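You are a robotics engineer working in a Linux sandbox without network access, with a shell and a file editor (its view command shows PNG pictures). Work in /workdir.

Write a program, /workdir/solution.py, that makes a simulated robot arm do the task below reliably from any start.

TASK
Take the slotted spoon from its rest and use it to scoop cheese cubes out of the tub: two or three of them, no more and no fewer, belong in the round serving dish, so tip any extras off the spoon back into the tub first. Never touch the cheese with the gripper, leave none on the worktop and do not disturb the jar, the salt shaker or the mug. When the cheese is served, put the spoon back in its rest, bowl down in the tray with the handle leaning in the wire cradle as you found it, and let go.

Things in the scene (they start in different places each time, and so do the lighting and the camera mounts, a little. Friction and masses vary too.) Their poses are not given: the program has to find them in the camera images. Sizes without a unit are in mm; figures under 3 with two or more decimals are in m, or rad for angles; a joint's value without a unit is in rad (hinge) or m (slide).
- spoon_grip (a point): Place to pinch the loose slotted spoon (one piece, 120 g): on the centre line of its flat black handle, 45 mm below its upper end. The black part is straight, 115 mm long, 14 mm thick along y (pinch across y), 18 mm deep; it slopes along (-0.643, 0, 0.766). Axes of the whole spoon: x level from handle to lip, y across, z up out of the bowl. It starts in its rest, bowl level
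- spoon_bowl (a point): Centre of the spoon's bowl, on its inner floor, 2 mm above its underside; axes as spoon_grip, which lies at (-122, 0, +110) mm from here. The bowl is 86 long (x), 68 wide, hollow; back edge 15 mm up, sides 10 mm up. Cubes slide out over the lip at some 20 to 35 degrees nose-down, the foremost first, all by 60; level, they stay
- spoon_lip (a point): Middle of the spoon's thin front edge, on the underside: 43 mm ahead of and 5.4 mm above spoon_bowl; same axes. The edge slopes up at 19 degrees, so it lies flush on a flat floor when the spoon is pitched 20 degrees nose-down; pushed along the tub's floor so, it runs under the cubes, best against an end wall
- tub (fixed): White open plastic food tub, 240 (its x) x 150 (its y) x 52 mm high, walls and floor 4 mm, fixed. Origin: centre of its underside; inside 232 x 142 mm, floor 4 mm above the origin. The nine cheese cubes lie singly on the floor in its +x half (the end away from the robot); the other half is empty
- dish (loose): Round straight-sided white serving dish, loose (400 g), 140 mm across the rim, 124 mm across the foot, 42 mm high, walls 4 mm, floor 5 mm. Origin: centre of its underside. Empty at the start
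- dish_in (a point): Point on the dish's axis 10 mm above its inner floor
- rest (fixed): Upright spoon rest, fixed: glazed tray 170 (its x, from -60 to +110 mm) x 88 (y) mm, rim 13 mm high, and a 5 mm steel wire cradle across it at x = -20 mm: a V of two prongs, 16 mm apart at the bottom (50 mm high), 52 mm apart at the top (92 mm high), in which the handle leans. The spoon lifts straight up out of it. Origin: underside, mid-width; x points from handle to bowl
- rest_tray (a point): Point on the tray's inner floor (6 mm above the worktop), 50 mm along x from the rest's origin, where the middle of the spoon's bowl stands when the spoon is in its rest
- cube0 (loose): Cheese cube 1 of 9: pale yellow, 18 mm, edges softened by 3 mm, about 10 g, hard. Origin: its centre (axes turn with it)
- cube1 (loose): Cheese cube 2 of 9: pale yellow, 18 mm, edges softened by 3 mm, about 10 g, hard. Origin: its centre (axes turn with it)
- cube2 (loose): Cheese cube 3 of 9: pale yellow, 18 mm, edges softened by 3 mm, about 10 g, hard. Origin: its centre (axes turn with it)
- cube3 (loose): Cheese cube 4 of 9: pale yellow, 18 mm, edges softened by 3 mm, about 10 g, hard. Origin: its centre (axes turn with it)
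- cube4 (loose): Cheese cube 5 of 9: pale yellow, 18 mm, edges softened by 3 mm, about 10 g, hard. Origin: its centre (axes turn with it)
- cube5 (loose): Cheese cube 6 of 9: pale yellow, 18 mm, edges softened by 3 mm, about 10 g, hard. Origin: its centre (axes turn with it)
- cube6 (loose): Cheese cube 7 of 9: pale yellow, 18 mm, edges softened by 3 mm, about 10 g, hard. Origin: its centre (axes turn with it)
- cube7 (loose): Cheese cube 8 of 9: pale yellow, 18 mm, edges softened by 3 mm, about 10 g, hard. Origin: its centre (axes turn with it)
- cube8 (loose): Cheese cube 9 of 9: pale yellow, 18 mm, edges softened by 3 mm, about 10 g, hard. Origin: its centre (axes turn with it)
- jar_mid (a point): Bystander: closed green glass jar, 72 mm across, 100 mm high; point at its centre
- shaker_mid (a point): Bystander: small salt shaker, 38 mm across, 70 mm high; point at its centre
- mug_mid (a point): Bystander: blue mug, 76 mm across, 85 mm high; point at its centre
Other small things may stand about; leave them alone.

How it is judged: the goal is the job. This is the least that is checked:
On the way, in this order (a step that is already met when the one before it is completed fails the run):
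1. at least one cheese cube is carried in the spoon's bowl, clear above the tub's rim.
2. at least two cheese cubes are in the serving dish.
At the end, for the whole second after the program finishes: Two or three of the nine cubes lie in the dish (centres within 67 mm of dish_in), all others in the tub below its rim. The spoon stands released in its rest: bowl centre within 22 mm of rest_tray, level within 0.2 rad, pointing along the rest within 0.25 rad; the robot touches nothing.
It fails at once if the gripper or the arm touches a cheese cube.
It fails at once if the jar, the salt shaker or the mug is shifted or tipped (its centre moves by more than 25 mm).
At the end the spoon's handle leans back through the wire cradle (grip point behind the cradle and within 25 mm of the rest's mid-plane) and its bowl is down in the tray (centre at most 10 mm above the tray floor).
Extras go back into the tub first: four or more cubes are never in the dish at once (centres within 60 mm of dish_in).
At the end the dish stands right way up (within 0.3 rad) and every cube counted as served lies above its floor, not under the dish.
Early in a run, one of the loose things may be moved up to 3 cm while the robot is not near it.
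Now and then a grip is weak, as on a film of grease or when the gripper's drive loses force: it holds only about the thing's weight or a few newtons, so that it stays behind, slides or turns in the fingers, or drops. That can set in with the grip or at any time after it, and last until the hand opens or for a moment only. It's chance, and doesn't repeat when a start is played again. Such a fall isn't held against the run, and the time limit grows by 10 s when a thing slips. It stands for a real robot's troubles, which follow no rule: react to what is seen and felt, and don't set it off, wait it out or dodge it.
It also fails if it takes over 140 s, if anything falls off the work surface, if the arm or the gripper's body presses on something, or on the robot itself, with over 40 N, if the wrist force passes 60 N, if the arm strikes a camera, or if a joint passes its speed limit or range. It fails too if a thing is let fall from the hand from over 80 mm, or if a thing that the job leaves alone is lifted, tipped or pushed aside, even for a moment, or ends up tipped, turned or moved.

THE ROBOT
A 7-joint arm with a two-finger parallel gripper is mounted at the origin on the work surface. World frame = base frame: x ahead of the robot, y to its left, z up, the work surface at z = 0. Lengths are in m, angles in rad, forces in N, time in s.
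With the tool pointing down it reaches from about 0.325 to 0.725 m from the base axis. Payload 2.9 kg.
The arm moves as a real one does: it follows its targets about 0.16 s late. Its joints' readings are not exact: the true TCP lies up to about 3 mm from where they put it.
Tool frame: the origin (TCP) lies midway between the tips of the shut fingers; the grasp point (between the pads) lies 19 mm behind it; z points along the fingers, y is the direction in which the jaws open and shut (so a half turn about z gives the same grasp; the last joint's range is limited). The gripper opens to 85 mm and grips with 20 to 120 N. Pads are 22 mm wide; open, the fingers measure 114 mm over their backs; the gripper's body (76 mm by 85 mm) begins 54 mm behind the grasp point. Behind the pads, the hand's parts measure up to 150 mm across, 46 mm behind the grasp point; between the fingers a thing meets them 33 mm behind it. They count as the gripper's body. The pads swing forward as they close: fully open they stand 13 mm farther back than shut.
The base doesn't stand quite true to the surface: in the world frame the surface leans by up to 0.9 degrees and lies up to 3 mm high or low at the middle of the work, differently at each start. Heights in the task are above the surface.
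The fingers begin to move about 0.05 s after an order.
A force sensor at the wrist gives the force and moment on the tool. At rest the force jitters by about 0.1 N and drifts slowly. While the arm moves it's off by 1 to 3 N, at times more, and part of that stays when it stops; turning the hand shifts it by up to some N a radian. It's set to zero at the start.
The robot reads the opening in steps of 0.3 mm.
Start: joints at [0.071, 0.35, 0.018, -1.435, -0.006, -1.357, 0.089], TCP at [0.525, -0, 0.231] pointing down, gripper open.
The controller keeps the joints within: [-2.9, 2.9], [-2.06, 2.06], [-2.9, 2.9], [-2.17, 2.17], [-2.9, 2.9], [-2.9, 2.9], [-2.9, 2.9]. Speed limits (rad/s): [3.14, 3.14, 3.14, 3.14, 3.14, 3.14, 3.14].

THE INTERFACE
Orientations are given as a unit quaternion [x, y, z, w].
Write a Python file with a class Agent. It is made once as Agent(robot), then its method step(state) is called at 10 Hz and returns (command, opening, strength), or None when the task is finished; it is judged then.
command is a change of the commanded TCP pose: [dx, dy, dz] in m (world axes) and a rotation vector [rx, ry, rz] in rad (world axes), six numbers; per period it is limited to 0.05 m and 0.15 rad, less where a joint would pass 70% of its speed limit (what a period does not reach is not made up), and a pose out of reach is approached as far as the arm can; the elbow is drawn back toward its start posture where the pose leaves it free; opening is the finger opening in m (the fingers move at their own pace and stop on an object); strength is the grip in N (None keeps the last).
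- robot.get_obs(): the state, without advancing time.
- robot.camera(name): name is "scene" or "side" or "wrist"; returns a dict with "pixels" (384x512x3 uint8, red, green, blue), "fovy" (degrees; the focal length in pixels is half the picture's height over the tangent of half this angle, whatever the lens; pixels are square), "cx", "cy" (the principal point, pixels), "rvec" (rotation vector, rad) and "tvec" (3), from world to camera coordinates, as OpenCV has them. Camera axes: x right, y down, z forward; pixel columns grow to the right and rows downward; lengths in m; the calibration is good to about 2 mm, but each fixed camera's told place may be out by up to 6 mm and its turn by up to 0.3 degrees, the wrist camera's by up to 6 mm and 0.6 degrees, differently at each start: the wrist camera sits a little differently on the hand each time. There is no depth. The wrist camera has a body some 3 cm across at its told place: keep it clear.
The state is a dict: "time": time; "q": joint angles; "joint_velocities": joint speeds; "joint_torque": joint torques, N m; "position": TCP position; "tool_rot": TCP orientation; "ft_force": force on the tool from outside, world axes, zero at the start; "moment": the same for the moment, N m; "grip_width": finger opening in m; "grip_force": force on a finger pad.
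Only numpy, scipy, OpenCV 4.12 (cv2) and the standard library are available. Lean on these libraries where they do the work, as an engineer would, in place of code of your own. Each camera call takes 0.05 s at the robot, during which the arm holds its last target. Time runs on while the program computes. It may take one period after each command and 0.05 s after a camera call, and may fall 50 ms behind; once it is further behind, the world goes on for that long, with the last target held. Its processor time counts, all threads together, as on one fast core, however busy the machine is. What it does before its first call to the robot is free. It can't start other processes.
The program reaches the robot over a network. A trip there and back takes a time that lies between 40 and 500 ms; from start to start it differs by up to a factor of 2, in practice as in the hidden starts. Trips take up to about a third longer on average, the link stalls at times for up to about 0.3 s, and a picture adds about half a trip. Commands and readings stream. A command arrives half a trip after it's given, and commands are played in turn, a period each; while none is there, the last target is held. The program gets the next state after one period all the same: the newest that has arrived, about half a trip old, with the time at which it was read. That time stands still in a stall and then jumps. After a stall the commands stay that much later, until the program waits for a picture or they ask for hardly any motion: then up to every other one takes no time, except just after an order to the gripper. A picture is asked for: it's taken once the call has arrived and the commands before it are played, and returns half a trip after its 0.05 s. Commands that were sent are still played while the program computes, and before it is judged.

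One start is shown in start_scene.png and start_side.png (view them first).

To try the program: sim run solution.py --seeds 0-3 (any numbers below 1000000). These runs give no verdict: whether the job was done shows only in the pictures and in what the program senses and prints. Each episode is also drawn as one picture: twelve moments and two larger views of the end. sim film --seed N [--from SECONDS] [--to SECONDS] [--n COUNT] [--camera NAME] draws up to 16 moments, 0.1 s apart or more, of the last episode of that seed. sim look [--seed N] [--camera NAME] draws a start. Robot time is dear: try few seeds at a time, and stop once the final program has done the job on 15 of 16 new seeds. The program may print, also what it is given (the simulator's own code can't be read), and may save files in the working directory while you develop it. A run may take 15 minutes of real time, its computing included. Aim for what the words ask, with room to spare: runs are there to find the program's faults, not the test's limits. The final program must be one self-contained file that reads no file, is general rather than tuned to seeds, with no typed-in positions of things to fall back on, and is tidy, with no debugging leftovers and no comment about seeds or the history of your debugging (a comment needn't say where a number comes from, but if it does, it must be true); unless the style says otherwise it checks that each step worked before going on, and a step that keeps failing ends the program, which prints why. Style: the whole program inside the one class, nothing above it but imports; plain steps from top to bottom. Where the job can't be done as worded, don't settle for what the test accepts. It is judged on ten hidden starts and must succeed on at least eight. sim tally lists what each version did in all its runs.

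```bash
cd /workdir; ls -la; sim --help; nproc; python3 -c "import cv2,scipy,numpy;print(cv2.__version__,scipy.__version__,numpy.__version__)"
```

View /workdir/start_scene.png

View /workdir/start_side.png

```text
total 536
drwxr-xr-x  3 agent agent   4096 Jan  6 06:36 .
drwxr-xr-x 23 root  root    4096 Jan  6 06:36 ..
drwxr-xr-x  2 agent agent   4096 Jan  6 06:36 pics
-rw-r--r--  1 agent agent 269488 Jan  1  1970 start_scene.png
-rw-r--r--  1 agent agent 262765 Jan  1  1970 start_side.png
usage: sim [-h] {run,look,film,tally} ...

positional arguments:
  {run,look,film,tally}

options:
  -h, --help            show this help message and exit
4
4.12.0 1.16.1 2.3.5
```

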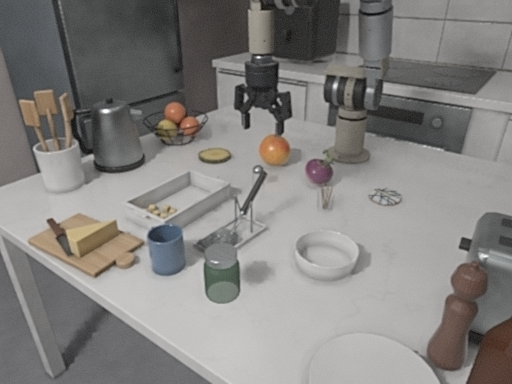

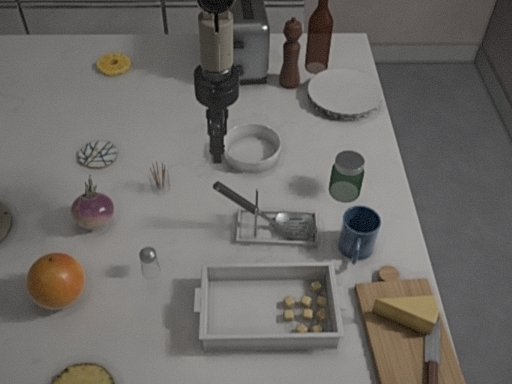

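```bash
cd /workdir; for c in run look film tally; do sim $c --help; done; ls pics; for s in 0 1 2 3 4 5; do for c in scene side wrist; do sim look --seed $s --camera $c; done; done; ls pics
```

```text
usage: sim run [-h] [--seeds SEEDS] [--film] program

positional arguments:
  program

options:
  -h, --help     show this help message and exit
  --seeds SEEDS
  --film
usage: sim look [-h] [--seed SEED] [--camera CAMERA]

options:
  -h, --help       show this help message and exit
  --seed SEED
  --camera CAMERA
usage: sim film [-h] [--seed SEED] [--from START] [--to STOP] [--n N]
                [--camera CAMERA]

options:
  -h, --help       show this help message and exit
  --seed SEED
  --from START
  --to STOP
  --n N
  --camera CAMERA
usage: sim tally [-h] [program]

positional arguments:
  program

options:
  -h, --help  show this help message and exit
picture: /workdir/pics/look_1.png
picture: /workdir/pics/look_2.png
picture: /workdir/pics/look_3.png
picture: /workdir/pics/look_4.png
picture: /workdir/pics/look_5.png
picture: /workdir/pics/look_6.png
picture: /workdir/pics/look_7.png
picture: /workdir/pics/look_8.png
picture: /workdir/pics/look_9.png
picture: /workdir/pics/look_10.png
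picture: /workdir/pics/look_11.png
picture: /workdir/pics/look_12.png
picture: /workdir/pics/look_13.png
picture: /workdir/pics/look_14.png
picture: /workdir/pics/look_15.png
picture: /workdir/pics/look_16.png
picture: /workdir/pics/look_17.png
picture: /workdir/pics/look_18.png
look_1.png
look_10.png
look_11.png
look_12.png
look_13.png
look_14.png
look_15.png
look_16.png
look_17.png
look_18.png
look_2.png
look_3.png
look_4.png
look_5.png
look_6.png
look_7.png
look_8.png
look_9.png
```

```bash
cd /workdir; cat > mont.py <<'E'
import cv2,sys,numpy as np
out=sys.argv[1];n=int(sys.argv[2]);fs=sys.argv[3:]
im=[cv2.imread(f) for f in fs]
while len(im)%n: im.append(im[0]*0)
cv2.imwrite(out,np.vstack([np.hstack(im[i:i+n]) for i in range(0,len(im),n)]))
E
python3 mont.py a.png 3 pics/look_{1..9}.png; python3 mont.py b.png 3 pics/look_{10..18}.png; file pics/look_1.png
```

View /workdir/a.png

View /workdir/b.png

```text
bash: file: command not found
```

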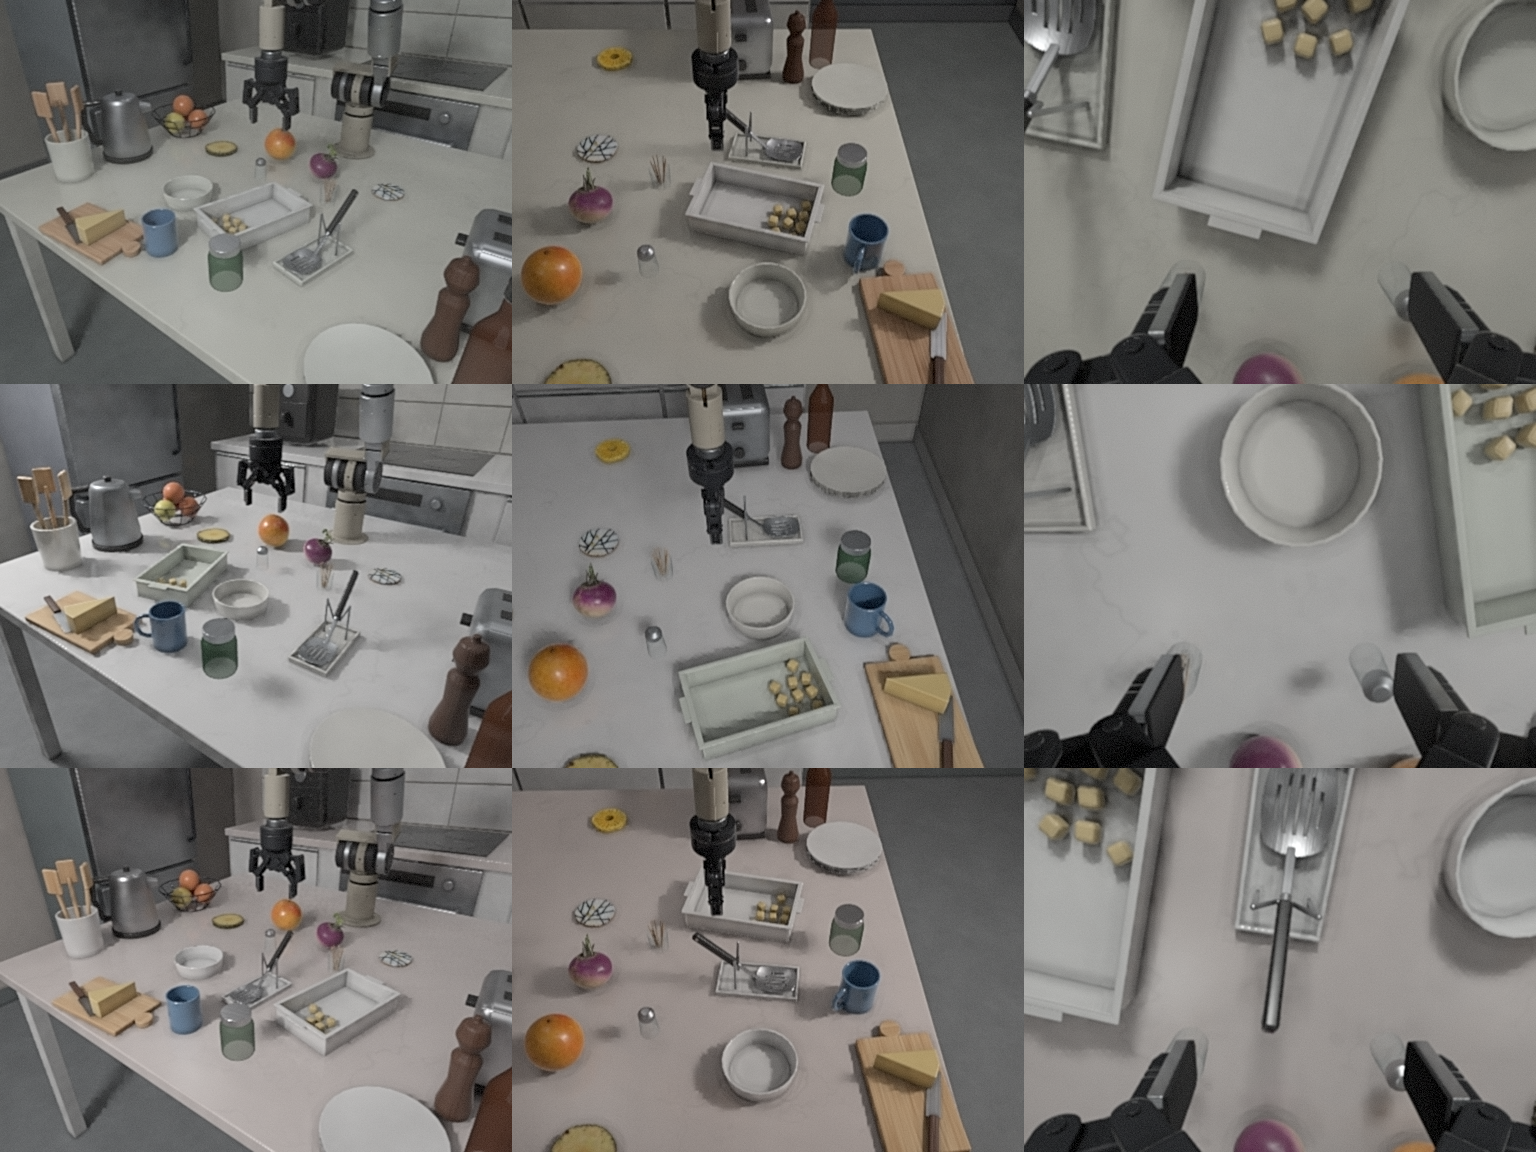

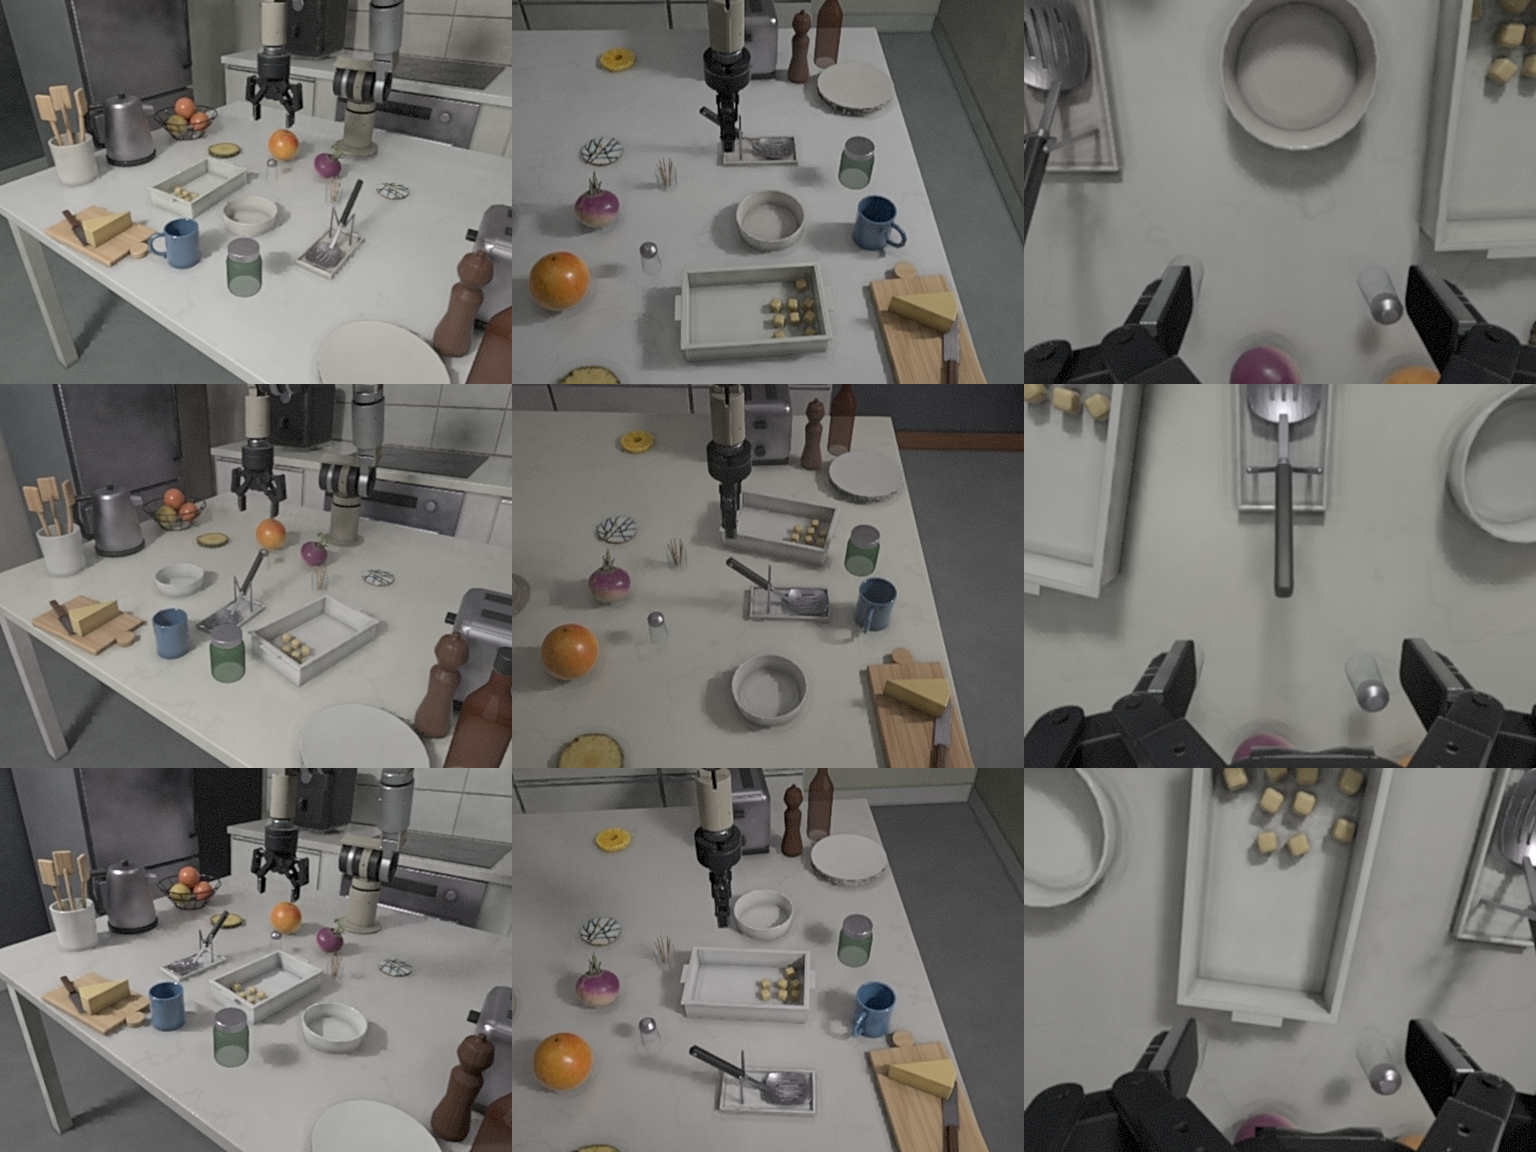

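```bash
cd /workdir; mkdir -p data; cat > probe.py <<'E'
import numpy as np, pickle, time, os
from scipy.spatial.transform import Rotation as R
class Agent:
    def __init__(s, robot):
        s.robot=robot; s.g=s.run(); s.log=[]; s.shots=[]; s.open=0.085
    def step(s,st):
        s.st=st; s.log.append(st)
        try: return next(s.g)
        except StopIteration:
            n=len([f for f in os.listdir('/workdir/data') if f.startswith('p')])
            pickle.dump((s.log,s.shots),open('/workdir/data/p%d_%d.pkl'%(n,int(s.shots[0][1]['pixels'].sum())%10000),'wb')); return None
    def move(s,p,r,v=0.25):
        p=np.array(p); d=p-s.p; w=(r*s.r.inv()).as_rotvec()
        n=int(max(np.linalg.norm(d)/v,np.linalg.norm(w)/0.7,0.3)*15)
        u=np.linspace(0,1,n+1); u=u*u*(3-2*u)
        for k in np.diff(u): yield np.r_[d*k,w*k],s.open,40
        s.p=p; s.r=r
        for i in range(5): yield np.zeros(6),s.open,40
    def shot(s,n):
        c=s.robot.camera(n); s.shots.append((n,c,s.robot.get_obs())); 
    def run(s):
        s.p=np.array(s.st['position']); s.r=r0=R.from_quat(s.st['tool_rot'])
        print(s.st)
        for n in ('scene','side','wrist'):
            s.shot(n); c=s.shots[-1][1]; print(n,{k:v for k,v in c.items() if k!='pixels'},s.shots[-1][2]['time'])
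        Y=lambda a:R.from_euler('y',a,degrees=True); Z=lambda a:R.from_euler('z',a,degrees=True)
        for p,r in [((.50,0,.36),Y(-15)*r0),((.50,.18,.30),Y(-15)*r0),((.50,-.18,.30),Y(-15)*r0),((.45,0,.30),Y(-20)*r0)]:
            yield from s.move(p,r); s.shot('wrist'); s.shot('side'); s.shot('scene')
        s.open=0.014
        yield from s.move((.5,0,.3),Z(30)*Y(20)*r0); s.shot('wrist')
        print(s.st['time'])
E
sim run probe.py --seeds 0-2; ls data
```

```text
seed 0: ran (19.38 s)
  peaks (forces smoothed over 0.04 s; joint_speed as a share of its limit): {'wrist_N': 1.87, 'joint_speed': 0.22}
  printed:
    {'time': 0.0, 'q': array([ 0.07499983,  0.3548256 ,  0.02231856, -1.44143475, -0.00571494,
           -1.35607835,  0.09080754]), 'joint_velocities': array([-4.43002975e-03, -1.36986570e-03, -2.99105701e-03,  1.08537381e-03,
           -2.57118616e-03,  2.46601839e-03,  3.56613109e-05]), 'joint_torque': array([-5.93005112e-01, -2.31714381e+01, -1.60563922e+00,  1.22796000e+01,
           -2.37349108e+00,  1.00877616e-03,  1.49737380e-02]), 'position': array([0.52292665, 0.00426823, 0.22585419]), 'tool_rot': array([ 9.99980028e-01,  3.21741084e-03, -5.40817828e-03, -5.86533612e-04]), 'ft_force': array([0., 0., 0.]), 'moment': array([-0.00348258, -0.00225266, -0.00523835]), 'grip_force': 0.0, 'grip_width': 0.085536}
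    scene {'fovy': 51.34059106923408, 'cx': 255.97362600669578, 'cy': 194.29890443012945, 'rvec': array([ 1.04022786,  2.14588832, -1.23229077]), 'tvec': array([ 0.34294484, -0.14943291,  1.43717887])} 0.35
    side {'fovy': 36.84155708020751, 'cx': 245.5319874861275, 'cy': 189.10643137215806, 'rvec': array([ 2.37346062, -0.02071022,  0.01513412]), 'tvec': array([-0.59378842,  0.07291124,  1.19647288])} 0.8833
    wrist {'fovy': 55.50933864866845, 'cx': 253.23817077602988, 'cy': 192.9211603195098, 'rvec': array([-2.04881511,  2.03651626,  0.34016763]), 'tvec': array([0.01013901, 0.45436738, 0.54467779])} 1.4583
    17.3667
seed 1: ran (23.39 s)
  peaks (forces smoothed over 0.04 s; joint_speed as a share of its limit): {'wrist_N': 2.85, 'joint_speed': 0.22}
  printed:
    {'time': 0.0, 'q': array([ 6.95740753e-02,  3.54860777e-01,  2.23310909e-02, -1.44143054e+00,
           -1.12543028e-03, -1.35707217e+00,  9.03661160e-02]), 'joint_velocities': array([-0.0010299 , -0.00177976,  0.00044581,  0.00181684, -0.00024046,
            0.00050565,  0.00047995]), 'joint_torque': array([-4.20491465e-01, -2.28536383e+01, -1.08386326e+00,  1.22995896e+01,
           -1.09986567e+00,  2.18060407e-02,  1.47508340e-02]), 'position': array([0.5224532 , 0.00280186, 0.22561113]), 'tool_rot': array([ 9.99977351e-01,  2.31869324e-04, -6.12108059e-03, -2.78865051e-03]), 'ft_force': array([0., 0., 0.]), 'moment': array([ 0.00516926, -0.01182702,  0.00349914]), 'grip_force': 0.0, 'grip_width': 0.085536}
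    scene {'fovy': 51.34059106923408, 'cx': 255.97362600669578, 'cy': 194.29890443012945, 'rvec': array([ 1.05475057,  2.09280473, -1.2521593 ]), 'tvec': array([ 0.32238122, -0.15074176,  1.42309773])} 0.5167
    side {'fovy': 36.84155708020751, 'cx': 245.5319874861275, 'cy': 189.10643137215806, 'rvec': array([ 2.39342041, -0.06908697, -0.01750971]), 'tvec': array([-0.58852965,  0.10370544,  1.20190301])} 1.1333
    wrist {'fovy': 55.50933864866845, 'cx': 253.23817077602988, 'cy': 192.9211603195098, 'rvec': array([-2.04498495,  2.04366097,  0.34823764]), 'tvec': array([0.01328515, 0.45339171, 0.54488926])} 1.825
    21.0417
seed 2: ran (20.37 s)
  peaks (forces smoothed over 0.04 s; joint_speed as a share of its limit): {'wrist_N': 2.1, 'joint_speed': 0.22}
  printed:
    {'time': 0.0, 'q': array([ 0.07511234,  0.35469959,  0.02229099, -1.43475401, -0.00619983,
           -1.3555751 ,  0.09101666]), 'joint_velocities': array([-0.00358669,  0.00050575, -0.00196332,  0.00055983, -0.00228009,
           -0.00041125,  0.0001771 ]), 'joint_torque': array([-6.31325469e-01, -2.34210346e+01, -1.64815139e+00,  1.72016034e+01,
           -2.18800317e+00, -2.33171654e-02, -2.59224145e-03]), 'position': array([0.52574519, 0.00441694, 0.22844152]), 'tool_rot': array([ 9.99993167e-01,  3.18590045e-03, -1.74639335e-03, -6.83285439e-04]), 'ft_force': array([0., 0., 0.]), 'moment': array([ 0.00130186,  0.00679189, -0.00369912]), 'grip_force': 0.0, 'grip_width': 0.085536}
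    scene {'fovy': 51.34059106923408, 'cx': 255.97362600669578, 'cy': 194.29890443012945, 'rvec': array([ 1.06284206,  2.14019132, -1.26544975]), 'tvec': array([ 0.36549962, -0.16503718,  1.44168156])} 0.35
    side {'fovy': 36.84155708020751, 'cx': 245.5319874861275, 'cy': 189.10643137215806, 'rvec': array([ 2.40816712, -0.03686653,  0.03180208]), 'tvec': array([-0.60633146,  0.0679213 ,  1.20109118])} 0.9333
    wrist {'fovy': 55.50933864866845, 'cx': 253.23817077602988, 'cy': 192.9211603195098, 'rvec': array([-2.05309762,  2.04115149,  0.33460301]), 'tvec': array([0.01087028, 0.45887342, 0.54493177])} 1.475
    18.1417
seed 0 drawn, picture: /workdir/pics/film_3_0.png
seed 1 drawn, picture: /workdir/pics/film_3_1.png
seed 2 drawn, picture: /workdir/pics/film_3_2.png
3 run
p0_5778.pkl
p1_4624.pkl
p2_9646.pkl
```

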